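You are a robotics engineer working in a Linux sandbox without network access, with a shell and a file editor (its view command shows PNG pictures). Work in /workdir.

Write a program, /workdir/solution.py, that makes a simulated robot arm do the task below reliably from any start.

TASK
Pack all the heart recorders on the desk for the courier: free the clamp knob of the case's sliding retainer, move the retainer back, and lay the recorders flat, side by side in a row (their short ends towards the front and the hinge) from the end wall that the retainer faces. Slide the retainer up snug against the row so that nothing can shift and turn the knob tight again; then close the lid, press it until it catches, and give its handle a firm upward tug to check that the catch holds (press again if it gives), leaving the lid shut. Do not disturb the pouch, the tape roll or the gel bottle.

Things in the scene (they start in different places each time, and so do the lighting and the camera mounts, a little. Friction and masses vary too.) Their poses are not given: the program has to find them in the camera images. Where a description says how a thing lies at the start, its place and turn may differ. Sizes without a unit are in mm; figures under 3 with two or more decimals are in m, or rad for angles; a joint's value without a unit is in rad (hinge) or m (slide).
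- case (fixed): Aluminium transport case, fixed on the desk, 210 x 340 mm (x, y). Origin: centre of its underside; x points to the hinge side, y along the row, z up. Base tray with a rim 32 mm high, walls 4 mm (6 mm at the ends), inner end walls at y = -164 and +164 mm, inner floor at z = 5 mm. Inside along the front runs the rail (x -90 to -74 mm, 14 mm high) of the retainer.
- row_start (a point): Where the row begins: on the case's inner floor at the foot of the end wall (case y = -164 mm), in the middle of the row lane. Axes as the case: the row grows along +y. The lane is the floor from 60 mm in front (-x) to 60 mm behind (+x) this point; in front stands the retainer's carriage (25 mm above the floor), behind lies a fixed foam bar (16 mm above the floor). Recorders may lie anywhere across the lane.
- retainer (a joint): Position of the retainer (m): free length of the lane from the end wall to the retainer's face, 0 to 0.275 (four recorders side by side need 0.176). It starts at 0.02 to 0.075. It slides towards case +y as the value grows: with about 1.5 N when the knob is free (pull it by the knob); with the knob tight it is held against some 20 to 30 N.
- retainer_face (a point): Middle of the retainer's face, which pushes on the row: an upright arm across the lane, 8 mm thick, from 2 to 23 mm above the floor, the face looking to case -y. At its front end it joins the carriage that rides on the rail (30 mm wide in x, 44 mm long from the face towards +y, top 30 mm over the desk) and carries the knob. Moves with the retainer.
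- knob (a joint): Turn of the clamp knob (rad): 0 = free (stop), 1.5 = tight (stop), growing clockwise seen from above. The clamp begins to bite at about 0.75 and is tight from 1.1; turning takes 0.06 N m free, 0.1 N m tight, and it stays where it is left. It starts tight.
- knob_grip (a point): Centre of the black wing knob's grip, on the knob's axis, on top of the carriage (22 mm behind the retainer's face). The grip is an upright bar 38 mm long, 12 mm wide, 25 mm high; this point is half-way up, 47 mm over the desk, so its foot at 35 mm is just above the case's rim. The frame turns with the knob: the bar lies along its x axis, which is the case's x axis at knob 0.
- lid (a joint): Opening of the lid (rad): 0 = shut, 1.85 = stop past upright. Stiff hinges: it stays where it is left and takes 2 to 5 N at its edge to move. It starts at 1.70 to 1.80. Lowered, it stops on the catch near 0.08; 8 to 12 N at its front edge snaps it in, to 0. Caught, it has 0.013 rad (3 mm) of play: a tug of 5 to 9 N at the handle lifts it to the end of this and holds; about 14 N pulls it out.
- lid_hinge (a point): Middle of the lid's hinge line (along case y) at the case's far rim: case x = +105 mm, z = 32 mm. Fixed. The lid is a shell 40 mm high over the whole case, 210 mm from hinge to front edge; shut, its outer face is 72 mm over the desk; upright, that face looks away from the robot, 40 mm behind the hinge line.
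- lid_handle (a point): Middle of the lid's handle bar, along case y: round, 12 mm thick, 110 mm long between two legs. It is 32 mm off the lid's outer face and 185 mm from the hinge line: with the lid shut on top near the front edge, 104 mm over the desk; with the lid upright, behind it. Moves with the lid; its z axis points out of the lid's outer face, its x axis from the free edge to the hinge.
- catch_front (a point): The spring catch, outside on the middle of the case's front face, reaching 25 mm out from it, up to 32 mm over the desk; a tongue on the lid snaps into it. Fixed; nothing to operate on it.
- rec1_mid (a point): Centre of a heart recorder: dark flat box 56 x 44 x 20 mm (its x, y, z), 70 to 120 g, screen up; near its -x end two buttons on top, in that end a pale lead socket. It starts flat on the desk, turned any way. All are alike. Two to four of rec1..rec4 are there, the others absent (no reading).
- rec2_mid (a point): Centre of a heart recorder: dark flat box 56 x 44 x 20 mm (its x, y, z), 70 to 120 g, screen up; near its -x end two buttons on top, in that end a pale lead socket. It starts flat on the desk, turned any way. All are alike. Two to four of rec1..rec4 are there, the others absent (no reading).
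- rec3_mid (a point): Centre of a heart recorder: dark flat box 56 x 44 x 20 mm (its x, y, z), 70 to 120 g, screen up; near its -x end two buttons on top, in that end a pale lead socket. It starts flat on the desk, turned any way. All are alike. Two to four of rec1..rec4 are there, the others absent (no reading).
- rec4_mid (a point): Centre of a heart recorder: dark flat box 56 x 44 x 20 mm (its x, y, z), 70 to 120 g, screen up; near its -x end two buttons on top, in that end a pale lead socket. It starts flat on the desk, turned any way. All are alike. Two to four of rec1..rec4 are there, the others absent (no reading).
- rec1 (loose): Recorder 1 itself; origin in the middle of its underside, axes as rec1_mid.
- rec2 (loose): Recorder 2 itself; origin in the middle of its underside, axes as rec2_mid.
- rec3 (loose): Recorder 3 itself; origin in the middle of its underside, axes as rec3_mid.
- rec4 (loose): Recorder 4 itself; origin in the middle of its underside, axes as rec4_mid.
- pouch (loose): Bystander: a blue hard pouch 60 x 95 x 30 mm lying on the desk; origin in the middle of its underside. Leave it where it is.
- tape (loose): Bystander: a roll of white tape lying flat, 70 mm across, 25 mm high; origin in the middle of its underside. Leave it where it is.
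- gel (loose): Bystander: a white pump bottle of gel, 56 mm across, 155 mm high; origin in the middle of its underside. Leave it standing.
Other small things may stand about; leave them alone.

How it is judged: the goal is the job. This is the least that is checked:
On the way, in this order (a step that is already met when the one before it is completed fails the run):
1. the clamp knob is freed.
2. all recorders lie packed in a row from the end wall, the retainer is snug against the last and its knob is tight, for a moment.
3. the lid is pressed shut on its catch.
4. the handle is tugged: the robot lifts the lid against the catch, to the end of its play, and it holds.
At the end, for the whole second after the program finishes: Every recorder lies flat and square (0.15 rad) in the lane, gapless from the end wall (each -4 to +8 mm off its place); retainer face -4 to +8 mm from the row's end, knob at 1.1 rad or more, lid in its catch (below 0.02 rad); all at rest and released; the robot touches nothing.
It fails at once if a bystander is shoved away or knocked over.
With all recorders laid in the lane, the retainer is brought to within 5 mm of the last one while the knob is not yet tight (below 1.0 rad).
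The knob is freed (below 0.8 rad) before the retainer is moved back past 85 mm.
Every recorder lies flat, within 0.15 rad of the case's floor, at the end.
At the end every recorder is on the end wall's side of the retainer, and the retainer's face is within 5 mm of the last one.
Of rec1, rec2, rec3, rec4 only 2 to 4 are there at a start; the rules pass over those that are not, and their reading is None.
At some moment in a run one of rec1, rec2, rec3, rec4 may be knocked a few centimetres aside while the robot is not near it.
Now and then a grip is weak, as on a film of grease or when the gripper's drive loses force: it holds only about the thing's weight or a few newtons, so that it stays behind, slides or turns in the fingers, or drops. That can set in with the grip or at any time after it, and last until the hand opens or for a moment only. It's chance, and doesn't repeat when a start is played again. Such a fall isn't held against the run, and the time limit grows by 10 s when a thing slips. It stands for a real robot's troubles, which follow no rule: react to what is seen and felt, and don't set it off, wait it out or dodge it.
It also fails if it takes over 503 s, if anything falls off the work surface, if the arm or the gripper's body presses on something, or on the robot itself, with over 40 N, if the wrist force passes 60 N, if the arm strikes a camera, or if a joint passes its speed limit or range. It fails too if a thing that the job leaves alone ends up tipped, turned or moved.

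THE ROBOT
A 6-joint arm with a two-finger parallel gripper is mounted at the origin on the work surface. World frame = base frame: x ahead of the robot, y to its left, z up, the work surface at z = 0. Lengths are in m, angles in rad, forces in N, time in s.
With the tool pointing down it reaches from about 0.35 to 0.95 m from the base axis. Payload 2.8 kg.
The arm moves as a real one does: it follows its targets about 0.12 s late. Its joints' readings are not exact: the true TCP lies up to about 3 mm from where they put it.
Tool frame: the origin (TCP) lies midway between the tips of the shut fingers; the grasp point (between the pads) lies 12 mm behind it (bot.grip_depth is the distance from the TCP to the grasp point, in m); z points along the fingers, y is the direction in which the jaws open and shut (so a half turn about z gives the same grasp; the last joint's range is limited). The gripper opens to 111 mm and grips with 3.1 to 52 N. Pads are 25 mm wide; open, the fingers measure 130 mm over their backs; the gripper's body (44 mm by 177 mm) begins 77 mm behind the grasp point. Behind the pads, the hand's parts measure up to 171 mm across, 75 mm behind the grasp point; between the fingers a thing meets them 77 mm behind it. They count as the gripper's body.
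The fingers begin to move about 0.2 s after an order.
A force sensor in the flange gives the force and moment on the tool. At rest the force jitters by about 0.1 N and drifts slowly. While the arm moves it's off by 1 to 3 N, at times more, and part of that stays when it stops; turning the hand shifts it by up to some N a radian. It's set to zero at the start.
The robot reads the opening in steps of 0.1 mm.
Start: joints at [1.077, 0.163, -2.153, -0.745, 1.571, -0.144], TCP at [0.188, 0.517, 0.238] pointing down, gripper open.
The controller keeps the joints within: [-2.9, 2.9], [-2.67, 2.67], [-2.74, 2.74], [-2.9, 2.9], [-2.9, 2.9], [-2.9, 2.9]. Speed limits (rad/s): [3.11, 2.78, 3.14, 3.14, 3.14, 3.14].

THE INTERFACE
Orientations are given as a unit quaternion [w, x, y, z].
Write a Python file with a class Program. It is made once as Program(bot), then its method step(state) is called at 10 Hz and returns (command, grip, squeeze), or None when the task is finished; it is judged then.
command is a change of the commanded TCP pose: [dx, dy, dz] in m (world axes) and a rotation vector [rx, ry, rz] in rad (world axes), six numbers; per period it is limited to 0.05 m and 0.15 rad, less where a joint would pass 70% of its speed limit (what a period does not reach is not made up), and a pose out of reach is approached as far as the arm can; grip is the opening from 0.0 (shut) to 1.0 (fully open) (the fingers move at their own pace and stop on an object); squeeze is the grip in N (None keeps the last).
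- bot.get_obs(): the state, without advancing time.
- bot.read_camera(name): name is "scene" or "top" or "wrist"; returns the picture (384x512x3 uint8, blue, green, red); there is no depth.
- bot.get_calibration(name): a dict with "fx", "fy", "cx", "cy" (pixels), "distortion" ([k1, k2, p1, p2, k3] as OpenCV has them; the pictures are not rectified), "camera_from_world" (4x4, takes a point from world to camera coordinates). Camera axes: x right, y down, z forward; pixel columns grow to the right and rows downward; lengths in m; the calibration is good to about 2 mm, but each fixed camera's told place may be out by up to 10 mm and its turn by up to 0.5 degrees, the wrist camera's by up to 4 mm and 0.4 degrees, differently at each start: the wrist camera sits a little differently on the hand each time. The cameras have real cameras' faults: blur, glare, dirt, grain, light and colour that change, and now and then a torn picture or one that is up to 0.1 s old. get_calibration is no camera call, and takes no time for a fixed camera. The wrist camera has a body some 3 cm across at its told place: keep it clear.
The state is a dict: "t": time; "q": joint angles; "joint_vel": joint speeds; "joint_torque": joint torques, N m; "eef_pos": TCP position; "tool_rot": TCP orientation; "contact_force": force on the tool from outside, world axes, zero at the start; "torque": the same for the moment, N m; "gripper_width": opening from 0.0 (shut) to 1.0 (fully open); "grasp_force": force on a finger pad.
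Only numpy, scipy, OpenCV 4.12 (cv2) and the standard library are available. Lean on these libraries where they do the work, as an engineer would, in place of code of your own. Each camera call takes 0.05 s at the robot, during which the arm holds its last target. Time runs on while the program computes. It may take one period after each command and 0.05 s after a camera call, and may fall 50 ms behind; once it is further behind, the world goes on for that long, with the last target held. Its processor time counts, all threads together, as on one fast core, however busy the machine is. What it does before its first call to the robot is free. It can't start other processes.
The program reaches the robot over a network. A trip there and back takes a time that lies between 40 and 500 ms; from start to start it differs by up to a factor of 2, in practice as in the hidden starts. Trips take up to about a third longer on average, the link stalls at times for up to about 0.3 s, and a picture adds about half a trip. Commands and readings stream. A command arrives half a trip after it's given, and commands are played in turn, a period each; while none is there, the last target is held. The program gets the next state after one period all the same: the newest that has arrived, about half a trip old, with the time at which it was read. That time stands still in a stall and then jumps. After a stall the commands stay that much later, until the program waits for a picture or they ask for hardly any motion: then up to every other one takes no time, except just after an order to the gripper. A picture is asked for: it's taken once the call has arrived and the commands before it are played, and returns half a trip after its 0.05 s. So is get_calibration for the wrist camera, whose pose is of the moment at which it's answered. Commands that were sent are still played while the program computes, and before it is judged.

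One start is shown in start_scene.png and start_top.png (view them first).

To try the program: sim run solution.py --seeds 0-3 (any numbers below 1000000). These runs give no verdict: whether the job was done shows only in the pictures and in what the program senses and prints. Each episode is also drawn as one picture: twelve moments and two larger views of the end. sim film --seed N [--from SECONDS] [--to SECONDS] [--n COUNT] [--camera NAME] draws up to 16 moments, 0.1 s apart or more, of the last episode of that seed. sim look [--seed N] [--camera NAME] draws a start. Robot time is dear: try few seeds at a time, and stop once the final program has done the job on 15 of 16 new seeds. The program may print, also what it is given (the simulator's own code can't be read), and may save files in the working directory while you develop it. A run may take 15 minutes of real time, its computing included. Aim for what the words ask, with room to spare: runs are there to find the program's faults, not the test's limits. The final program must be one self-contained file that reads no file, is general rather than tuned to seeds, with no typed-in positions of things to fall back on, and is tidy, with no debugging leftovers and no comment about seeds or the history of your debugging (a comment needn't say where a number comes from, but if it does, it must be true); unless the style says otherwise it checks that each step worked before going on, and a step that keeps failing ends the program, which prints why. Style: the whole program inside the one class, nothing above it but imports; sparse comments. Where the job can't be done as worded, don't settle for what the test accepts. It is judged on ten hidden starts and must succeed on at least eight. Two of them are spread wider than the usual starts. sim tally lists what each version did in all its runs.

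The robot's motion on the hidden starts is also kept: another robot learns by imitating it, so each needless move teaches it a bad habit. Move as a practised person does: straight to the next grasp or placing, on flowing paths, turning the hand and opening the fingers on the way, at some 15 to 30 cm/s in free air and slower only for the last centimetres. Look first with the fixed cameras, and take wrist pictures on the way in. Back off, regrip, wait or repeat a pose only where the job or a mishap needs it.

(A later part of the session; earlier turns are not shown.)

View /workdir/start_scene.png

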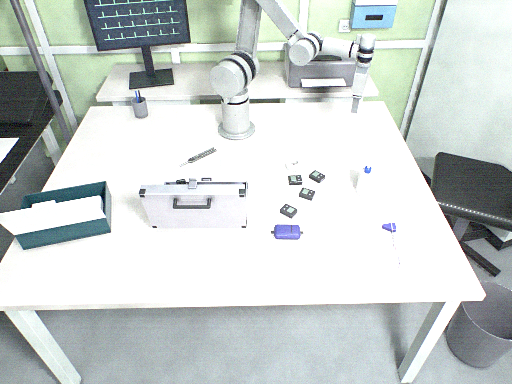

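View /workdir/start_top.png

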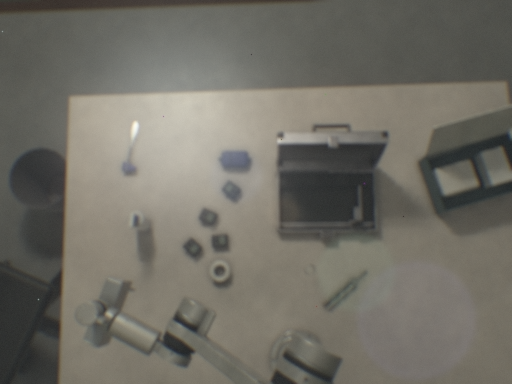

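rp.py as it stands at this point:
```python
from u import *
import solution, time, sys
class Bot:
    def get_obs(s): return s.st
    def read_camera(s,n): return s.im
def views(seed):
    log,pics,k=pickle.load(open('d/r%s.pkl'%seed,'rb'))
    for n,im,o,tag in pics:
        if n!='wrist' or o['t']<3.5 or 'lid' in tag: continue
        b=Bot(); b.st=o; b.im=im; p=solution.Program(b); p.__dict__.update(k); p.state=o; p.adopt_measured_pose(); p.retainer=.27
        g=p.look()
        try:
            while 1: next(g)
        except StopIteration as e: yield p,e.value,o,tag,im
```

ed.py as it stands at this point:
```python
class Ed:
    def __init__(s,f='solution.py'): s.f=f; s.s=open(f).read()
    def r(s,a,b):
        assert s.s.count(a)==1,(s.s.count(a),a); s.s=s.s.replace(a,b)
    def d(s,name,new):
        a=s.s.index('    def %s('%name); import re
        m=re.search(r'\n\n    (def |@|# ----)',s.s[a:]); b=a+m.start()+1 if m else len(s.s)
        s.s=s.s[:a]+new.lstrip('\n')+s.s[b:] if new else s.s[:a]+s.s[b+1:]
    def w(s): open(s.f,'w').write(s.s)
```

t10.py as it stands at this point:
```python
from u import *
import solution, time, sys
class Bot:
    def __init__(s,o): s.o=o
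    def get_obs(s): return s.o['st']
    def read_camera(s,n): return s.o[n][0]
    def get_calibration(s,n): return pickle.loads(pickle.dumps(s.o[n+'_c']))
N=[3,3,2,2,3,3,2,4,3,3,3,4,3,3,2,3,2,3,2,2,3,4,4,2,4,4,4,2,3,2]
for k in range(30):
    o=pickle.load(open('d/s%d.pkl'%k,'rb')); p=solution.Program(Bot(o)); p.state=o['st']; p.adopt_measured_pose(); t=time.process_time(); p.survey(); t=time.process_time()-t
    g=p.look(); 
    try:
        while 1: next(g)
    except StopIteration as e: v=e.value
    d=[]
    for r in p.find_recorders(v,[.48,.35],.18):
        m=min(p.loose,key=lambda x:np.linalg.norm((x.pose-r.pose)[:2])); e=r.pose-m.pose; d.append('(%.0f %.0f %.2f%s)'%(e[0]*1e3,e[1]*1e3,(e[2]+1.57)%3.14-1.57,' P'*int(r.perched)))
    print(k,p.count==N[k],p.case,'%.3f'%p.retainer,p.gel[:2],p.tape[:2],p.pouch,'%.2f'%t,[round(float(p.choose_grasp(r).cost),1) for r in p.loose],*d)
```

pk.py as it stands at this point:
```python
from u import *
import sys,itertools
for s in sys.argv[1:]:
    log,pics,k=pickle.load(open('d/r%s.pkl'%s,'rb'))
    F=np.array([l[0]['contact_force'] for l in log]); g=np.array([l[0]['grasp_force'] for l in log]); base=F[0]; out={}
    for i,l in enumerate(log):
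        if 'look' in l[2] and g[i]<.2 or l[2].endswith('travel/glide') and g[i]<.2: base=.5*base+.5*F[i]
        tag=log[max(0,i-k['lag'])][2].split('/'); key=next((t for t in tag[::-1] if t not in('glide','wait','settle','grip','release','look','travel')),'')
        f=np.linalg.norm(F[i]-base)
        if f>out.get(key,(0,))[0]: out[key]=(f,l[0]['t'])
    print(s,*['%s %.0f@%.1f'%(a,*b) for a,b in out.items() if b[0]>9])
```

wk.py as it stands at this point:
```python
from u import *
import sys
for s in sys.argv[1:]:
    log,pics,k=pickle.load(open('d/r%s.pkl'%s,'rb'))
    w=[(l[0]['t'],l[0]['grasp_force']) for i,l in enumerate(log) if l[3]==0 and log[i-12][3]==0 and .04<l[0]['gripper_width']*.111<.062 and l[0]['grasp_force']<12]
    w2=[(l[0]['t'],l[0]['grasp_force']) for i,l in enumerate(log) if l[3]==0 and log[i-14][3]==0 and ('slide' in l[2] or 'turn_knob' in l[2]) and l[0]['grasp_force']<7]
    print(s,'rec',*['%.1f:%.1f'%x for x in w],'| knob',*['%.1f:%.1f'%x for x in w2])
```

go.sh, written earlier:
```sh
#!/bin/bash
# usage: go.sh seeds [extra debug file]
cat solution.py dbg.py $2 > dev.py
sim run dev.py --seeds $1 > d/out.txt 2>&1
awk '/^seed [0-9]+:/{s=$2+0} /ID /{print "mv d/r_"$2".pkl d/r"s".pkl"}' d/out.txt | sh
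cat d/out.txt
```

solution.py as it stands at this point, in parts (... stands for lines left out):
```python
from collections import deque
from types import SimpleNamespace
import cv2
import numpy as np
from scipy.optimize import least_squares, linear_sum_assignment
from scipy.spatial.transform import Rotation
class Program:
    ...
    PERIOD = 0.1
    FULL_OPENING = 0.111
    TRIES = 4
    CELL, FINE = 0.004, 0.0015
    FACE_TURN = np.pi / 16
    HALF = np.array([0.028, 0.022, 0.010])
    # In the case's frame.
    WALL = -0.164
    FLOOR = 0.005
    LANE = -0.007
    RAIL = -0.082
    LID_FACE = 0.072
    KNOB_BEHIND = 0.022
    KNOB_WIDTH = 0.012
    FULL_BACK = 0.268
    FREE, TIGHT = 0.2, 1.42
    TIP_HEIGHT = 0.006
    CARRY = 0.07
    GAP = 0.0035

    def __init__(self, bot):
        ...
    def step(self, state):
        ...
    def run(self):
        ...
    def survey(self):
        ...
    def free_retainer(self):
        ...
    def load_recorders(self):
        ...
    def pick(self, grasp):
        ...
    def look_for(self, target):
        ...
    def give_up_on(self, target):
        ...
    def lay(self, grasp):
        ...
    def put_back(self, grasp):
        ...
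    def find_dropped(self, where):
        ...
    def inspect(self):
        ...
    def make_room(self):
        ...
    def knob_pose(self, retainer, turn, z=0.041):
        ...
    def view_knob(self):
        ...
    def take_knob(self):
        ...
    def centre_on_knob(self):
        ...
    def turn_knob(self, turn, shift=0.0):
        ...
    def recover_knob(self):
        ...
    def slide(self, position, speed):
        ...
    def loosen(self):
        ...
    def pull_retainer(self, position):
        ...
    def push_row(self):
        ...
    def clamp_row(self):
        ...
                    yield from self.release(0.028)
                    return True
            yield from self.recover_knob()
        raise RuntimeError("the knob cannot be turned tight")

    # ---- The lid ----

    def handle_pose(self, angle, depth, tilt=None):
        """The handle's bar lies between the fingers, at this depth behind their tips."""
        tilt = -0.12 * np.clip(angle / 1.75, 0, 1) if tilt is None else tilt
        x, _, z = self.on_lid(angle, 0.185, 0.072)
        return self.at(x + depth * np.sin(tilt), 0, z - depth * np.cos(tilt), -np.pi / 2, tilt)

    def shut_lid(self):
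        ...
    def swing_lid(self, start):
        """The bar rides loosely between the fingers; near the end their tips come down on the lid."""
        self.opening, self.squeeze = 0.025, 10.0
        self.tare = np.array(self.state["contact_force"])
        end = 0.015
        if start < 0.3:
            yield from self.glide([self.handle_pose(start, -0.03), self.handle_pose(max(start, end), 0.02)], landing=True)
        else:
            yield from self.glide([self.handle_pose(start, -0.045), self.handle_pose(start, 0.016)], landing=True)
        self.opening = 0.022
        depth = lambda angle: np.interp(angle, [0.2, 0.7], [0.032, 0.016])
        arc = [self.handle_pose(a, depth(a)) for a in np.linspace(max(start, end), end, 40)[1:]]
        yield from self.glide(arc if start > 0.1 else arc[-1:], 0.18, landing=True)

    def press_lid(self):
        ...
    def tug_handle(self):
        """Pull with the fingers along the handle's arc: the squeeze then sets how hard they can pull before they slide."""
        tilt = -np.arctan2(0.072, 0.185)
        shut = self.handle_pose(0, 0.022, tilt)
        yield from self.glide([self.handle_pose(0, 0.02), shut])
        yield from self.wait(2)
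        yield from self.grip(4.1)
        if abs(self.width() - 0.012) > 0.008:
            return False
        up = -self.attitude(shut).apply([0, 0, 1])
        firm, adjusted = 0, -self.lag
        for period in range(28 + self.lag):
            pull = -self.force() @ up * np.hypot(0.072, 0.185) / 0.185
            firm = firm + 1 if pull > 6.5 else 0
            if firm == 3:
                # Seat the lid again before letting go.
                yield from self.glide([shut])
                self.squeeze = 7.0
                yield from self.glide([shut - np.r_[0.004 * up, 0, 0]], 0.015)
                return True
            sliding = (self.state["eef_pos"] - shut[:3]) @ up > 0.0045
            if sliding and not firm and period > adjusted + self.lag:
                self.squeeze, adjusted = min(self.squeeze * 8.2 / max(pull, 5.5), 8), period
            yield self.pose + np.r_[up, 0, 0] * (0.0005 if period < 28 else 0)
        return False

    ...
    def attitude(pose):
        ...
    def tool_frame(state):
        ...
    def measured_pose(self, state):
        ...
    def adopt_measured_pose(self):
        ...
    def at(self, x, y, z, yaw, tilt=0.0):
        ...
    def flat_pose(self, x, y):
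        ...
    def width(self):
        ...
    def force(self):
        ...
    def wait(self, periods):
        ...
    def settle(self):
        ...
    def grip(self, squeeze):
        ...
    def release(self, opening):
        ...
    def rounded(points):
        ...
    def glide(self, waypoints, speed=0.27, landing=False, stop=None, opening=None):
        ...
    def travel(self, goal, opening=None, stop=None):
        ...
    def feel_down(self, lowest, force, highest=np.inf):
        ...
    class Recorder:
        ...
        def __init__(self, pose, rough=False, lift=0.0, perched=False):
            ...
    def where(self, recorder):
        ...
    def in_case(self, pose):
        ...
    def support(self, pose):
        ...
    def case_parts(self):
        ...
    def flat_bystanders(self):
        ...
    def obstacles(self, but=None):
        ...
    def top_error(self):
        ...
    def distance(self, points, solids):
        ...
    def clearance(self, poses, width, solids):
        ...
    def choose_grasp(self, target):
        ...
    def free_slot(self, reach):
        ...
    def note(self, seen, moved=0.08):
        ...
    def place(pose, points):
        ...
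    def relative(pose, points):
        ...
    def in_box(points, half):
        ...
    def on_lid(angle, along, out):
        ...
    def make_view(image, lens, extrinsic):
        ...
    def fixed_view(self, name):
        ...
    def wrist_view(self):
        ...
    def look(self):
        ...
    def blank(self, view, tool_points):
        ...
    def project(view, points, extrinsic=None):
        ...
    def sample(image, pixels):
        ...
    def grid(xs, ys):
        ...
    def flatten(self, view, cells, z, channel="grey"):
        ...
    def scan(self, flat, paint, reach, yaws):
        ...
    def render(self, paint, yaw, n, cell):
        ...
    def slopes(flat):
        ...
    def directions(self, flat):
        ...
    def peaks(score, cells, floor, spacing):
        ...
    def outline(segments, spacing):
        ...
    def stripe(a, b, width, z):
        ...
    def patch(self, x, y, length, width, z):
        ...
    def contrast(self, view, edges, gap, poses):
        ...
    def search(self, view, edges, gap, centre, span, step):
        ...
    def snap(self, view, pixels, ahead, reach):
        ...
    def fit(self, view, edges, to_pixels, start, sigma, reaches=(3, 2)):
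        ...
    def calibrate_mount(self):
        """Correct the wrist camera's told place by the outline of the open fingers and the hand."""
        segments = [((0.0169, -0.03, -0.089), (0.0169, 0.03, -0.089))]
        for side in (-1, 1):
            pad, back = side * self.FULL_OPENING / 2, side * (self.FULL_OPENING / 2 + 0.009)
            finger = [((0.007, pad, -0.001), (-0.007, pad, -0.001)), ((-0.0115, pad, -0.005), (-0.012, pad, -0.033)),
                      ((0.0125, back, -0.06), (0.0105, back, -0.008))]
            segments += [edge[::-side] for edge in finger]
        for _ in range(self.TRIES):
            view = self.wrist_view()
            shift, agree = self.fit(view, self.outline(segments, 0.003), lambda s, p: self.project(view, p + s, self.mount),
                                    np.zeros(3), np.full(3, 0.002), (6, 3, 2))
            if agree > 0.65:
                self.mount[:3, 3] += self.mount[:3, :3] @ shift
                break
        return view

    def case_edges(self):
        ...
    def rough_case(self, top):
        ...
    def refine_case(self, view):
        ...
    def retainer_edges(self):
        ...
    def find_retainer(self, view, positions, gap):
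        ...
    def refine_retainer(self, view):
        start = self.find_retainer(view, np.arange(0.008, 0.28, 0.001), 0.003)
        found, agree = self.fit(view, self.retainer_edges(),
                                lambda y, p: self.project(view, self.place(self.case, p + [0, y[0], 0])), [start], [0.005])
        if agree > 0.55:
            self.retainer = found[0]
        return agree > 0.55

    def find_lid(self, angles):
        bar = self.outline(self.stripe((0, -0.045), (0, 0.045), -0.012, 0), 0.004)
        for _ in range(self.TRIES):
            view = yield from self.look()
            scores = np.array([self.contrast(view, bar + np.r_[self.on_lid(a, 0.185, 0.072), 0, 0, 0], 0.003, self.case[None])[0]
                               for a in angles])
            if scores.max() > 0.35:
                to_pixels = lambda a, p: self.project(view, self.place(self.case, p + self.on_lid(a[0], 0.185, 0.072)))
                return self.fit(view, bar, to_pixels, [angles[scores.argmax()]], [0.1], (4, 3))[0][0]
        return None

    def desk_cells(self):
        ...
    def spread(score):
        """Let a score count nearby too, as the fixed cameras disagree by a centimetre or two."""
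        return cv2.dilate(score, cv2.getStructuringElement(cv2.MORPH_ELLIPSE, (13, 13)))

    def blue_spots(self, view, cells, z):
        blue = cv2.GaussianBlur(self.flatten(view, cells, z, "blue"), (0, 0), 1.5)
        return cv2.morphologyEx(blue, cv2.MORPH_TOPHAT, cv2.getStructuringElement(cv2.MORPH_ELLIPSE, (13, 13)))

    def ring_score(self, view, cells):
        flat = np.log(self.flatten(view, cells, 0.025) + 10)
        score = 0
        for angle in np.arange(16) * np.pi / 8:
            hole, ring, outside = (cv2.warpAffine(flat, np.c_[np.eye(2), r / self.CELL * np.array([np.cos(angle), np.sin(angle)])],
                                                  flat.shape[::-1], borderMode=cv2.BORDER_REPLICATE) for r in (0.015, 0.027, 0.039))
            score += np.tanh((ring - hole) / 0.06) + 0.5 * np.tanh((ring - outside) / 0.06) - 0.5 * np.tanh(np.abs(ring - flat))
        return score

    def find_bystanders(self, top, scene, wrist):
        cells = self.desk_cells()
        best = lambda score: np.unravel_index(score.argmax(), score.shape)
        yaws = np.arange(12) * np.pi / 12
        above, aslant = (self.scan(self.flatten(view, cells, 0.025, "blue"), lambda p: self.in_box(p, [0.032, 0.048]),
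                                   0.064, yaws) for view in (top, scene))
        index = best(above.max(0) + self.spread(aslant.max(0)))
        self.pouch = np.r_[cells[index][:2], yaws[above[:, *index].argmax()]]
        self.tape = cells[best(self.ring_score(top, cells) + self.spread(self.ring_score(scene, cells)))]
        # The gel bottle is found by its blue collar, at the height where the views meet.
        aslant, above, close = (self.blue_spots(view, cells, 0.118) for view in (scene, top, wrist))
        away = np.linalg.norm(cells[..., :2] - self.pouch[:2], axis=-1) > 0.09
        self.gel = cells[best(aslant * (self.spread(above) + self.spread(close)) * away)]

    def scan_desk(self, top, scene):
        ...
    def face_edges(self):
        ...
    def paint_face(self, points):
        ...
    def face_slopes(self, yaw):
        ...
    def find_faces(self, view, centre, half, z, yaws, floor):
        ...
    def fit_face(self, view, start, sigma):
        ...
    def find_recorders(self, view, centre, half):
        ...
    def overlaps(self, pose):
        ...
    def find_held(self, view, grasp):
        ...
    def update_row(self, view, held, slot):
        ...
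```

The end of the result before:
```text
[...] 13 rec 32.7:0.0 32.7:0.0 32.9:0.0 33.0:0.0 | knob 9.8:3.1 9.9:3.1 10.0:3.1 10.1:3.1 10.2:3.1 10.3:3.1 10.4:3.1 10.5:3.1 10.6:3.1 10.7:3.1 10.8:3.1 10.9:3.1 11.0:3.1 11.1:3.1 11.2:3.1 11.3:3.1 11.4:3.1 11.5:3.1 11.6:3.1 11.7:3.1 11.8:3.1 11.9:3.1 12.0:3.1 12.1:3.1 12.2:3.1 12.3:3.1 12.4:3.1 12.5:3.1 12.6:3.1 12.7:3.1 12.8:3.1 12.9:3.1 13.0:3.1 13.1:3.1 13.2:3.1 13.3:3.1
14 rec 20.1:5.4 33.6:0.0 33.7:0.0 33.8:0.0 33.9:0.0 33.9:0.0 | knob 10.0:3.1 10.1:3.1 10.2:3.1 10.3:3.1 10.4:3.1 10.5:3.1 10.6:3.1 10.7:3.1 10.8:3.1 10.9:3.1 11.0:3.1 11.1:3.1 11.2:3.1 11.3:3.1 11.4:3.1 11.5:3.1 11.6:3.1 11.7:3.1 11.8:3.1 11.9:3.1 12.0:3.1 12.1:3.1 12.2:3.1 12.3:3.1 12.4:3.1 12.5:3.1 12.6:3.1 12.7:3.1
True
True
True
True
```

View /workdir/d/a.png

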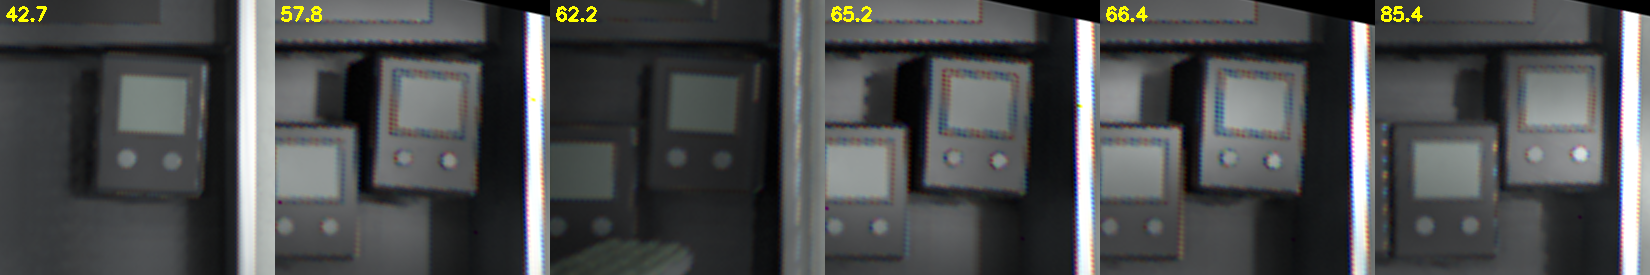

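```bash
cd /workdir && cat > t14.py <<'E'
from rp import *
for s in (0,1,5,7,8,9,10,11,12,13,14):
  out=[]
  for p,v,o,tag,im in views(s):
    if tag.endswith('lay/look/wait') and o['gripper_width']>.35:
        tool=p.measured_pose(o); z=tool[2]-.0067+.01; v.grey=v.whole
        L=o['gripper_width']>.46
        pose=p.find_faces(v,tool[[0,1,3]],[.03,.008],z+.01,(8,24) if L else (0,16),.3)[0]
        q,l=p.fit_face(v,np.r_[pose[:2],z,pose[2],0,0],[.004,.004,1e-5,.02,1e-4,1e-4])
        q2,l2=p.fit_face(v,q,[.006,.006,.008,.02,1e-4,1e-4])
        x=lambda q:(v.tool[:3,:3].T@(q[:3]-v.tool[:3,3]))[0]*1e3
        out.append('t%.0f x%.1f l%.2f | x%.1f dz%.1f l%.2f;'%(o['t'],x(q),l,x(q2),(q2[2]-z)*1e3,l2))
  print(s,*out)
E
python3 t14.py
```

```text
0 t22 x0.2 l0.97 | x0.8 dz1.5 l0.97; t36 x-1.4 l0.97 | x0.9 dz4.3 l0.97; t48 x0.4 l0.98 | x2.1 dz3.5 l0.98;
1 t22 x0.1 l0.97 | x0.9 dz1.8 l0.97; t34 x1.3 l0.97 | x2.8 dz3.1 l0.96; t47 x1.2 l0.95 | x0.5 dz-1.6 l0.95;
5 t23 x-0.5 l0.97 | x-2.9 dz-5.8 l0.98; t35 x0.2 l0.90 | x-2.6 dz-7.3 l0.95; t48 x2.0 l0.97 | x1.9 dz-0.4 l0.97;
7 t23 x-0.6 l0.97 | x0.7 dz2.9 l0.98; t35 x-0.9 l0.97 | x0.0 dz2.0 l0.97; t47 x-0.7 l0.98 | x1.0 dz3.6 l0.98; t59 x0.2 l0.96 | x1.9 dz3.8 l0.96;
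8 t23 x2.6 l0.98 | x2.8 dz0.5 l0.98; t35 x1.1 l0.97 | x2.5 dz3.2 l0.98; t48 x0.4 l0.98 | x1.8 dz3.1 l0.98;
9 t22 x-0.7 l0.96 | x-0.9 dz-0.3 l0.96; t33 x0.3 l0.95 | x0.4 dz0.3 l0.95; t44 x0.1 l0.97 | x0.8 dz1.6 l0.97;
10 t27 x-0.0 l0.98 | x-0.5 dz-1.1 l0.98; t39 x0.7 l0.98 | x2.3 dz3.5 l0.98; t54 x-0.6 l0.97 | x1.2 dz3.8 l0.97;
11 t23 x0.1 l0.96 | x1.7 dz3.5 l0.97; t45 x0.6 l0.97 | x2.5 dz3.8 l0.97; t57 x0.7 l0.96 | x1.4 dz1.7 l0.96;
12 t23 x0.1 l0.98 | x1.4 dz3.0 l0.99; t43 x-0.6 l0.99 | x1.1 dz3.5 l0.99; t54 x1.6 l0.93 | x2.9 dz3.1 l0.93;
13 t22 x-0.0 l0.96 | x1.8 dz3.9 l0.96; t45 x-1.1 l0.92 | x-1.3 dz-0.3 l0.92;
14 t23 x1.3 l0.97 | x0.0 dz-2.8 l0.97;
```

```bash
cd /workdir && python3 - <<'E'
from ed import Ed
e=Ed()
e.d('find_recorders','''
    def find_recorders(self, view, centre, half):
        found = []
        for pose in self.find_faces(view, centre, half, 0.023, range(32), 0.62):
            z = self.support(pose) + self.HALF[2]
            start = np.r_[pose[:2], z, pose[2], 0, 0]
            level, level_likeness = self.fit_face(view, start, [0.004, 0.004, 1e-5, 0.2, 1e-4, 1e-4])
            if level_likeness < 0.66:
                continue
            lean = lambda tilt: self.fit_face(view, np.r_[level[:4], tilt], [0.015, 0.015, 0.015, 0.2, 0.4, 0.4])
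            free, likeness = lean((0, 0))
            # Glare can wash out a face, so less is asked of one that lies where it was left.
            expected = any(np.linalg.norm(r.pose[:2] - level[:2]) < 0.012 for r in self.row)
            if not expected and 0.76 < max(likeness, level_likeness) < 0.92:
                leaning = map(lean, ((0.4, 0), (-0.4, 0), (0, 0.4), (0, -0.4)))
                free, likeness = max((free, likeness), *leaning, key=lambda fit: fit[1])
            if max(likeness, level_likeness) < (0.76 if expected else 0.86):
                continue
            lift = free[2] - z
            raised = likeness > 0.86 and lift > (0.002 if likeness > level_likeness + 0.04 else 0.014)
            if raised or self.overlaps(level[[0, 1, 3]]):
                found.append(self.Recorder(free[[0, 1, 3]], lift=max(lift, 0), perched=True))
            else:
                found.append(self.Recorder(level[[0, 1, 3]]))
        return found
''')
e.d('find_held','''
    def find_held(self, view, grasp):
        """Where the recorder sits in the tool frame, and how far it extends along the tool's axes."""
        tool = self.measured_pose(self.state)
        z = tool[2] - (grasp.pose[2] - self.support(grasp.pose) - grasp.target.lift) + self.HALF[2]
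        view = SimpleNamespace(**{**vars(view), "grey": view.whole})
        yaws = (8, 24) if grasp.lengthwise else (0, 16)
        likeness = 0
        for pose in self.find_faces(view, tool[[0, 1, 3]], [0.03, 0.008], z + self.HALF[2], yaws, 0.3)[:1]:
            start = np.r_[pose[:2], z, pose[2], 0, 0]
            q, likeness = self.fit_face(view, start, [0.004, 0.004, 1e-5, 0.02, 1e-4, 1e-4])
            slid = self.fit_face(view, q, [0.006, 0.006, 0.008, 0.02, 1e-4, 1e-4])
            if slid[0][2] < z - 0.002:
                q, likeness = slid
            if likeness > 0.88 and np.linalg.norm(q[:2] - tool[:2]) < 0.004:
                break
            # It may have swung about the line between the pads.
            axis = np.array([0, 1] if grasp.lengthwise else [1, 0])
            sigma = np.r_[0.004, 0.004, 0.004, 0.02, 0.15 * axis + 1e-3]
            swung = [self.fit_face(view, np.r_[start[:4], swing * axis], sigma) for swing in (0, -0.4, 0.4)]
            q, likeness = max((q, likeness), *swung, key=lambda fit: fit[1])
        if likeness < 0.7:
            extent = self.HALF[[1, 0, 2] if grasp.lengthwise else [0, 1, 2]] + [0.006, 0, 0.008]
            return SimpleNamespace(centre=np.array([0, 0, self.TIP_HEIGHT - self.HALF[2]]), extent=extent)
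        into_tool = view.tool[:3, :3].T
        turn = into_tool @ Rotation.from_euler("ZYX", q[3:]).as_matrix()
        return SimpleNamespace(centre=into_tool @ (q[:3] - view.tool[:3, 3]), extent=np.abs(turn) @ self.HALF)
''')
e.r('''                if (yield from self.turn_knob(self.TIGHT, overshoot - 0.0015)):
''','''                if (yield from self.turn_knob(self.TIGHT, overshoot - 0.0015)):
                    print(f"{len(self.row)} recorders clamped, the retainer at {1000 * self.retainer:.0f} mm.")
''')
e.r('''        firm, adjusted = 0, -self.lag
''','''        firm, adjusted = [], -self.lag
''')
e.r('''            firm = firm + 1 if pull > 6.5 else 0
            if firm == 3:
''','''            firm = firm + [pull] if pull > 6.5 else []
            if len(firm) == 3:
                print(f"The catch held a tug of {np.mean(firm):.1f} N.")
''')
e.w()
E
awk 'length>120{print NR": "length": "$0}' solution.py; python3 -m pyflakes solution.py 2>&1 | head
```

```text
360: 122:             yield from self.glide([self.handle_pose(start, -0.03), self.handle_pose(max(start, end), 0.02)], landing=True)
377: 123:         """Pull with the fingers along the handle's arc: the squeeze then sets how hard they can pull before they slide."""
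448: 132:             still = np.ptp([np.r_[s["eef_pos"], 0.1 * s["gripper_width"], 0.05 * s["q"][5]] for s in recent], axis=0).max() < 0.0004
732: 123:         cv2.fillConvexPoly(mask, cv2.convexHull(self.project(view, np.array(tool_points), self.mount).astype(np.int32)), 1)
762: 129:         return np.array([cv2.matchTemplate(padded, self.render(paint, yaw, n, self.CELL), cv2.TM_CCOEFF_NORMED) for yaw in yaws])
870: 124:             shift, agree = self.fit(view, self.outline(segments, 0.003), lambda s, p: self.project(view, p + s, self.mount),
886: 128:         pose, score = self.search(top, self.outline(coarse, 0.025), 0.012, [0.55, 0, 0], [0.2, 0.45, 0.48], [0.01, 0.015, 0.08])
889: 132:         return self.search(top, self.outline(self.case_edges(), 0.008), 0.005, pose, [0.018, 0.018, 0.09], [0.003, 0.003, 0.015])[0]
920: 123:                                 lambda y, p: self.project(view, self.place(self.case, p + [0, y[0], 0])), [start], [0.005])
929: 129:             scores = np.array([self.contrast(view, bar + np.r_[self.on_lid(a, 0.185, 0.072), 0, 0, 0], 0.003, self.case[None])[0]
952: 131:             hole, ring, outside = (cv2.warpAffine(flat, np.c_[np.eye(2), r / self.CELL * np.array([np.cos(angle), np.sin(angle)])],
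953: 132:                                                   flat.shape[::-1], borderMode=cv2.BORDER_REPLICATE) for r in (0.015, 0.027, 0.039))
954: 128:             score += np.tanh((ring - hole) / 0.06) + 0.5 * np.tanh((ring - outside) / 0.06) - 0.5 * np.tanh(np.abs(ring - flat))
1005: 125:         cells = self.place(centre, self.grid(*(np.arange(-h - 18 * self.FINE, h + 18 * self.FINE, self.FINE) for h in half)))
```

```bash
cd /workdir && python3 - <<'E'
from ed import Ed
e=Ed()
e.r('''        if start < 0.3:
            yield from self.glide([self.handle_pose(start, -0.03), self.handle_pose(max(start, end), 0.02)], landing=True)
        else:
            yield from self.glide([self.handle_pose(start, -0.045), self.handle_pose(start, 0.016)], landing=True)
''','''        if start < 0.3:
            approach = [self.handle_pose(start, -0.03), self.handle_pose(max(start, end), 0.02)]
        else:
            approach = [self.handle_pose(start, -0.045), self.handle_pose(start, 0.016)]
        yield from self.glide(approach, landing=True)
''')
e.r('''"""Pull with the fingers along the handle's arc: the squeeze then sets how hard they can pull before they slide."""''','''"""With the fingers along the handle's arc, the squeeze sets how hard they pull before they slide."""''')
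e.r('''            still = np.ptp([np.r_[s["eef_pos"], 0.1 * s["gripper_width"], 0.05 * s["q"][5]] for s in recent], axis=0).max() < 0.0004
''','''            readings = [np.r_[s["eef_pos"], 0.1 * s["gripper_width"], 0.05 * s["q"][5]] for s in recent]
            still = np.ptp(readings, axis=0).max() < 0.0004
''')
e.r('''        cv2.fillConvexPoly(mask, cv2.convexHull(self.project(view, np.array(tool_points), self.mount).astype(np.int32)), 1)
''','''        corners = self.project(view, np.array(tool_points), self.mount).astype(np.int32)
        cv2.fillConvexPoly(mask, cv2.convexHull(corners), 1)
''')
e.r('''        return np.array([cv2.matchTemplate(padded, self.render(paint, yaw, n, self.CELL), cv2.TM_CCOEFF_NORMED) for yaw in yaws])
''','''        patterns = (self.render(paint, yaw, n, self.CELL) for yaw in yaws)
        return np.array([cv2.matchTemplate(padded, pattern, cv2.TM_CCOEFF_NORMED) for pattern in patterns])
''')
e.r('''            shift, agree = self.fit(view, self.outline(segments, 0.003), lambda s, p: self.project(view, p + s, self.mount),
                                    np.zeros(3), np.full(3, 0.002), (6, 3, 2))
''','''            to_pixels = lambda shift, p: self.project(view, p + shift, self.mount)
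            shift, agree = self.fit(view, edges, to_pixels, np.zeros(3), np.full(3, 0.002), (6, 3, 2))
''')
e.r('''            segments += [edge[::-side] for edge in finger]
''','''            segments += [edge[::-side] for edge in finger]
        edges = self.outline(segments, 0.003)
''')
e.r('''        pose, score = self.search(top, self.outline(coarse, 0.025), 0.012, [0.55, 0, 0], [0.2, 0.45, 0.48], [0.01, 0.015, 0.08])
''','''        within_reach = [0.55, 0, 0], [0.2, 0.45, 0.48]
        pose, score = self.search(top, self.outline(coarse, 0.025), 0.012, *within_reach, [0.01, 0.015, 0.08])
''')
e.r('''        return self.search(top, self.outline(self.case_edges(), 0.008), 0.005, pose, [0.018, 0.018, 0.09], [0.003, 0.003, 0.015])[0]
''','''        fine = self.outline(self.case_edges(), 0.008)
        return self.search(top, fine, 0.005, pose, [0.018, 0.018, 0.09], [0.003, 0.003, 0.015])[0]
''')
e.r('''        found, agree = self.fit(view, self.retainer_edges(),
                                lambda y, p: self.project(view, self.place(self.case, p + [0, y[0], 0])), [start], [0.005])
''','''        to_pixels = lambda y, p: self.project(view, self.place(self.case, p + [0, y[0], 0]))
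        found, agree = self.fit(view, self.retainer_edges(), to_pixels, [start], [0.005])
''')
e.r('''            scores = np.array([self.contrast(view, bar + np.r_[self.on_lid(a, 0.185, 0.072), 0, 0, 0], 0.003, self.case[None])[0]
                               for a in angles])
''','''            scores = np.array([self.contrast(view, edges, 0.003, self.case[None])[0] for edges in bars])
''')
e.r('''-0.012, 0), 0.004)
''','''-0.012, 0), 0.004)
        bars = [bar + np.r_[self.on_lid(angle, 0.185, 0.072), 0, 0, 0] for angle in angles]
''')
e.d('ring_score','''
    def ring_score(self, view, cells):
        flat = np.log(self.flatten(view, cells, 0.025) + 10)
        shifted = lambda by: cv2.warpAffine(flat, np.c_[np.eye(2), by], flat.shape[::-1], borderMode=cv2.BORDER_REPLICATE)
        score = 0
        for angle in np.arange(16) * np.pi / 8:
            ray = np.array([np.cos(angle), np.sin(angle)]) / self.CELL
            hole, ring, outside = (shifted(radius * ray) for radius in (0.015, 0.027, 0.039))
            score += (np.tanh((ring - hole) / 0.06) + 0.5 * np.tanh((ring - outside) / 0.06)
                      - 0.5 * np.tanh(np.abs(ring - flat)))
        return score
'''.replace("shifted = lambda by: cv2.warpAffine(flat, np.c_[np.eye(2), by], flat.shape[::-1], borderMode=cv2.BORDER_REPLICATE)","shifted = lambda by: cv2.warpAffine(flat, np.c_[np.eye(2), by], flat.shape[::-1],\n                                            borderMode=cv2.BORDER_REPLICATE)"))
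e.r('''        cells = self.place(centre, self.grid(*(np.arange(-h - 18 * self.FINE, h + 18 * self.FINE, self.FINE) for h in half)))
''','''        margin = 18 * self.FINE
        cells = self.place(centre, self.grid(*(np.arange(-h - margin, h + margin, self.FINE) for h in half)))
''')
e.r('''    def handle_pose(self, angle, depth, tilt=None):''','''    def handle_pose(self, angle, depth, tilt=None):''')
e.s=e.s.replace("0.185, 0.072)","*self.HANDLE)").replace("np.arctan2(0.072, 0.185)","np.arctan2(*self.HANDLE[::-1])").replace("np.hypot(0.072, 0.185) / 0.185","np.hypot(*self.HANDLE) / self.HANDLE[0]")
e.r('''    LID_FACE = 0.072
''','''    LID_FACE = 0.072
    HANDLE = (0.185, 0.072)
''')
e.r("np.hypot(*self.HANDLE) / self.HANDLE[0]","1 / np.cos(tilt)")
e.r("@ up * 1 / np.cos(tilt)","@ up / np.cos(tilt)")
e.w()
E
awk 'length>120{print NR": "length": "$0}' solution.py; grep -n HANDLE solution.py; python3 t10.py 2>&1 | tail -4; ./go.sh 20-23 | grep -v -e ' case T'; python3 pk.py 20 21 22 23; python3 vf.py 20 21 22 23;python3 wk.py 20 21 22 23
```

```text
28:    HANDLE = (0.185, 0.072)
333:        x, _, z = self.on_lid(angle, *self.HANDLE)
380:        tilt = -np.arctan2(*self.HANDLE[::-1])
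889:        (rim_x, _, rim_z), (bar_x, _, bar_z) = self.on_lid(1.75, 0.21, 0), self.on_lid(1.75, *self.HANDLE)
935:        bars = [bar + np.r_[self.on_lid(angle, *self.HANDLE), 0, 0, 0] for angle in angles]
940:                to_pixels = lambda a, p: self.project(view, self.place(self.case, p + self.on_lid(a[0], *self.HANDLE)))
  File "/workdir/solution.py", line 1017, in find_faces
    cells = self.place(centre, self.grid(*(np.arange(-h - margin, h + margin, self.FINE) for h in half)))
                                                                                                  ^^^^
TypeError: 'float' object is not iterable
seed 20: ran (83.2 s, 1.39 s of it while the program computed)
  peaks (forces smoothed over 0.04 s; joint_speed as a share of its limit): {'wrist_N': 28.54, 'joint_speed': 0.52}
  printed:
    ID 12426
    3.4 lag 9 case [ 0.513 -0.12   0.   ] ret 0.042 gel [0.52 0.56] n 3
    8.8 ret True 0.0420 -> 0.0424
    15.3 slid to 0.1921 aim 0.1925 w 0.0120 [-8.2573  5.7419  2.9417]
    19.4 recs D[0.0321 0.2642 5.8152] 0.99 0.99
    25.0 held [ 0.0005 -0.     -0.0034] [0.0221 0.0281 0.0101]  clr 0.035 0.97 0.97
    25.1 recs 0.68 0.68
    31.0 recs D[0.17   0.2908 5.9557] 0.98 0.99
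    37.1 held [ 0.0008  0.0001 -0.0032] [0.0222 0.0281 0.01  ]  clr 0.034 0.97 0.97
    37.2 recs C[-0.0073 -0.1415 -0.0006] 0.98 0.99 0.65
    42.7 recs D[-0.1303  0.338   4.6045] 0.98 0.98
    48.5 held [ 0.001  -0.0002 -0.0032] [0.0222 0.0281 0.01  ]  clr 0.045 0.98 0.98
    48.7 recs C[-0.0065 -0.0939  0.0015] C[-0.0067 -0.1389  0.0044] 0.98 0.99 0.97 0.98 0.73 0.56
    53.2 ret True 0.1921 -> 0.1932
    53.5 recs C[-0.0065 -0.1407  0.0122] C[-0.0061 -0.0958  0.0127] C[-0.0065 -0.0488  3.1321] 0.99 0.99 0.99 0.99 0.98 0.99 0.79 0.78 0.77 0.69 0.78 0.80 0.44 0.63 0.63
    60.0 slid to 0.1304 aim 0.1240 w 0.0120 [-2.2874 15.575  12.2275]
    3 recorders clamped, the retainer at 130 mm.
    67.4 lid 1.707314177272081
    The catch held a tug of 8.7 N.
    Done: recorders packed and clamped, lid caught and tugged.
seed 21: ran (84.3 s, 1.57 s of it while the program computed)
  peaks (forces smoothed over 0.04 s; joint_speed as a share of its limit): {'wrist_N': 33.9, 'joint_speed': 0.51}
  printed:
    ID 12425
    2.3 lag 6 case [ 0.503 -0.189 -0.1  ] ret 0.056 gel [0.444 0.588] n 4
    7.6 ret True 0.0560 -> 0.0543
    13.8 slid to 0.2409 aim 0.2400 w 0.0120 [-2.1951 -2.0693  4.3013]
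    17.0 recs D[0.0742 0.3011 6.788 ] 0.96 0.96
    22.3 held [ 0.0011 -0.0002 -0.0035] [0.0222 0.0281 0.0101]  clr 0.048 0.97 0.97
    22.4 recs 
    27.7 recs D[-0.0835  0.3239  1.9856] 0.99 0.99
    33.5 held [-0.001  -0.0002 -0.0035] [0.0221 0.0281 0.0101]  clr 0.064 0.98 0.98
    33.5 recs C[-0.0075 -0.139  -0.0023] 0.98 0.99 0.62
    38.8 recs D[0.0773 0.4319 0.3878] 0.96 0.97
    44.1 held [ 0.0005 -0.0003 -0.0034] [0.0222 0.0281 0.01  ]  clr 0.014 0.97 0.98
    44.3 recs C[ 0.017  -0.1428  0.0012] C[-0.0069 -0.0922  0.0016] 0.98 0.98 0.98 0.99 0.60
    50.0 recs D[0.0047 0.6229 4.0278] 0.98 0.98
    55.8 held [ 0.0003 -0.0004 -0.0035] [0.0221 0.0281 0.01  ]  clr 0.115 0.96 0.97
    55.9 recs C[-0.0066 -0.0922  0.0038] C[-0.0069 -0.0457 -0.0003] 0.99 0.99 0.98 0.98
    60.2 ret True 0.2409 -> 0.2421
    60.5 recs C[ 0.0166 -0.1432  0.0076] C[-7.3000e-03  1.2000e-03  3.1409e+00] C[-0.0073 -0.0925  0.0106] C[-0.0076 -0.046   0.0076] 0.99 0.99 0.99 0.99 0.99 0.99 0.99 0.99 0.76 0.82 0.82 0.82 0.82 0.72 0.65 0.62
    64.9 slid to 0.1744 aim 0.1680 w 0.0120 [-0.2028 13.9256 10.3368]
    4 recorders clamped, the retainer at 174 mm.
    70.6 lid 1.7417619736283156
    The catch held a tug of 9.4 N.
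    Done: recorders packed and clamped, lid caught and tugged.
seed 22: ran (98.73 s, 1.68 s of it while the program computed)
  peaks (forces smoothed over 0.04 s; joint_speed as a share of its limit): {'wrist_N': 29.96, 'joint_speed': 0.48}
  printed:
    ID 12430
    2.9 lag 7 case [ 0.49  -0.195  0.03 ] ret 0.044 gel [0.456 0.564] n 4
    8.5 ret True 0.0440 -> 0.0449
    15.4 slid to 0.2382 aim 0.2400 w 0.0120 [-16.2189  -2.7044  -0.2942]
    18.9 recs D[0.0848 0.3419 1.1289] 0.98 0.98
    24.8 held [-0.0013 -0.0002 -0.0032] [0.0221 0.0281 0.01  ]  clr 0.045 0.98 0.98
    24.9 recs 
    30.3 recs D[-0.111   0.4289  8.9918] 0.99 0.99
    A recorder slipped out of the fingers.
    35.9 recs D[-0.1102  0.4289  2.7183] 0.99 0.99 0.72 0.72
    37.8 recs D[-0.1097  0.4273  2.7187] 0.98 0.99
    43.4 held [-0.0011 -0.0005 -0.0032] [0.0223 0.0282 0.0101]  clr 0.060 0.95 0.96
    43.5 recs C[-0.0066 -0.1386  0.0041] 0.99 0.99
    49.4 recs D[-0.0645  0.5701  0.4738] 0.98 0.98
    55.6 held [ 0.0012 -0.0004 -0.0036] [0.0221 0.028  0.0101]  clr 0.064 0.98 0.98
    55.7 recs C[-0.0062 -0.0911  3.1468] C[-0.0057 -0.1391  0.0049] 0.99 0.99 0.99 0.99
    61.6 recs D[0.0982 0.6155 2.5199] 0.97 0.97
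    67.9 held [ 0.001  -0.0005 -0.0032] [0.0222 0.0281 0.01  ]  clr 0.037 0.96 0.97
    68.0 recs C[-0.0064 -0.0433  0.0037] C[-0.0062 -0.0917  3.1442] 0.99 0.99 0.99 0.99
    72.2 ret True 0.2382 -> 0.2384
    72.5 recs C[-0.0062 -0.0926  3.1348] C[-6.400e-03  2.200e-03  3.138e+00] C[-0.0057 -0.1404  0.0127] C[-0.0063 -0.044   0.0029] 0.99 0.99 0.99 0.99 0.98 0.99 0.98 0.99 0.79 0.79 0.79 0.80 0.80 0.79 0.63 0.63
    77.0 slid to 0.1750 aim 0.1680 w 0.0127 [-2.551  19.8466 13.279 ]
    4 recorders clamped, the retainer at 175 mm.
    83.0 lid 1.7813582063001665
    The catch held a tug of 9.0 N.
    Done: recorders packed and clamped, lid caught and tugged.
seed 23: ran (62.32 s, 0.97 s of it while the program computed)
  peaks (forces smoothed over 0.04 s; joint_speed as a share of its limit): {'wrist_N': 30.08, 'joint_speed': 0.53}
  printed:
    ID 12431
    2.3 lag 7 case [ 0.513 -0.165 -0.08 ] ret 0.058 gel [0.464 0.548] n 2
    7.5 ret True 0.0580 -> 0.0549
    13.0 slid to 0.1463 aim 0.1450 w 0.0120 [ 0.4902 -2.0221  7.7051]
    16.6 recs D[-0.1605  0.3469  3.3053] 0.99 0.99
    22.4 held [ 0.0001 -0.0003 -0.0032] [0.0222 0.0281 0.01  ]  clr 0.061 0.95 0.96
    22.4 recs 
    27.5 recs D[-0.0125  0.3887  5.8874] 0.98 0.98
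    32.8 held [ 0.0008 -0.0002 -0.0033] [0.0221 0.0281 0.01  ]  clr 0.051 0.96 0.97
    32.9 recs C[-0.0073 -0.1386  3.1411] 0.99 0.99
    37.1 ret True 0.1463 -> 0.1477
    37.2 recs C[-0.0075 -0.0921  0.0058] C[-0.0074 -0.1391  3.1366] 0.99 0.99 0.99 0.99 0.56
    42.6 slid to 0.0858 aim 0.0800 w 0.0120 [-5.7074 15.5971 11.312 ]
    2 recorders clamped, the retainer at 86 mm.
    48.4 lid 1.7170236413116642
    The catch held a tug of 8.7 N.
    Done: recorders packed and clamped, lid caught and tugged.
seed 20 drawn, picture: /workdir/pics/film_54_20.png
seed 21 drawn, picture: /workdir/pics/film_54_21.png
seed 22 drawn, picture: /workdir/pics/film_54_22.png
seed 23 drawn, picture: /workdir/pics/film_54_23.png
4 run
20 take_knob 20@10.8 turn_knob 24@62.9 slide 24@60.0 centre_on_knob 24@63.7 clamp_row 24@64.3 shut_lid 16@80.7 swing_lid 14@71.8 feel_down 28@75.8 tug_handle 14@80.5
21 turn_knob 23@67.3 slide 20@64.7 clamp_row 23@67.6 shut_lid 18@81.8 swing_lid 16@74.6 feel_down 34@77.6 tug_handle 34@77.7
22 take_knob 15@75.3 turn_knob 25@77.7 slide 25@76.8 pull_retainer 15@16.1 lay 28@57.4 clamp_row 20@79.9 swing_lid 22@87.2 feel_down 30@90.7 tug_handle 18@95.9
23 take_knob 12@40.9 turn_knob 26@44.5 slide 21@42.5 swing_lid 18@52.4 feel_down 29@55.8 tug_handle 18@59.9
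20 n 3 gap seen -0.3 mm tug peak 9.4 N, >6N for 0.7 s, reseat 1.8
21 n 4 gap seen 0.3 mm tug peak 9.9 N, >6N for 0.9 s, reseat -5.4
22 n 4 gap seen -0.3 mm tug peak 10.0 N, >6N for 1.7 s, reseat -12.2
23 n 2 gap seen -0.2 mm tug peak 9.9 N, >6N for 0.9 s, reseat -1.2
20 rec | knob
21 rec | knob
22 rec 32.6:7.1 32.7:7.1 32.8:7.1 33.0:7.1 33.1:7.1 33.1:7.1 33.2:7.1 33.3:7.1 33.4:7.1 52.8:5.3 | knob
23 rec | knob
```

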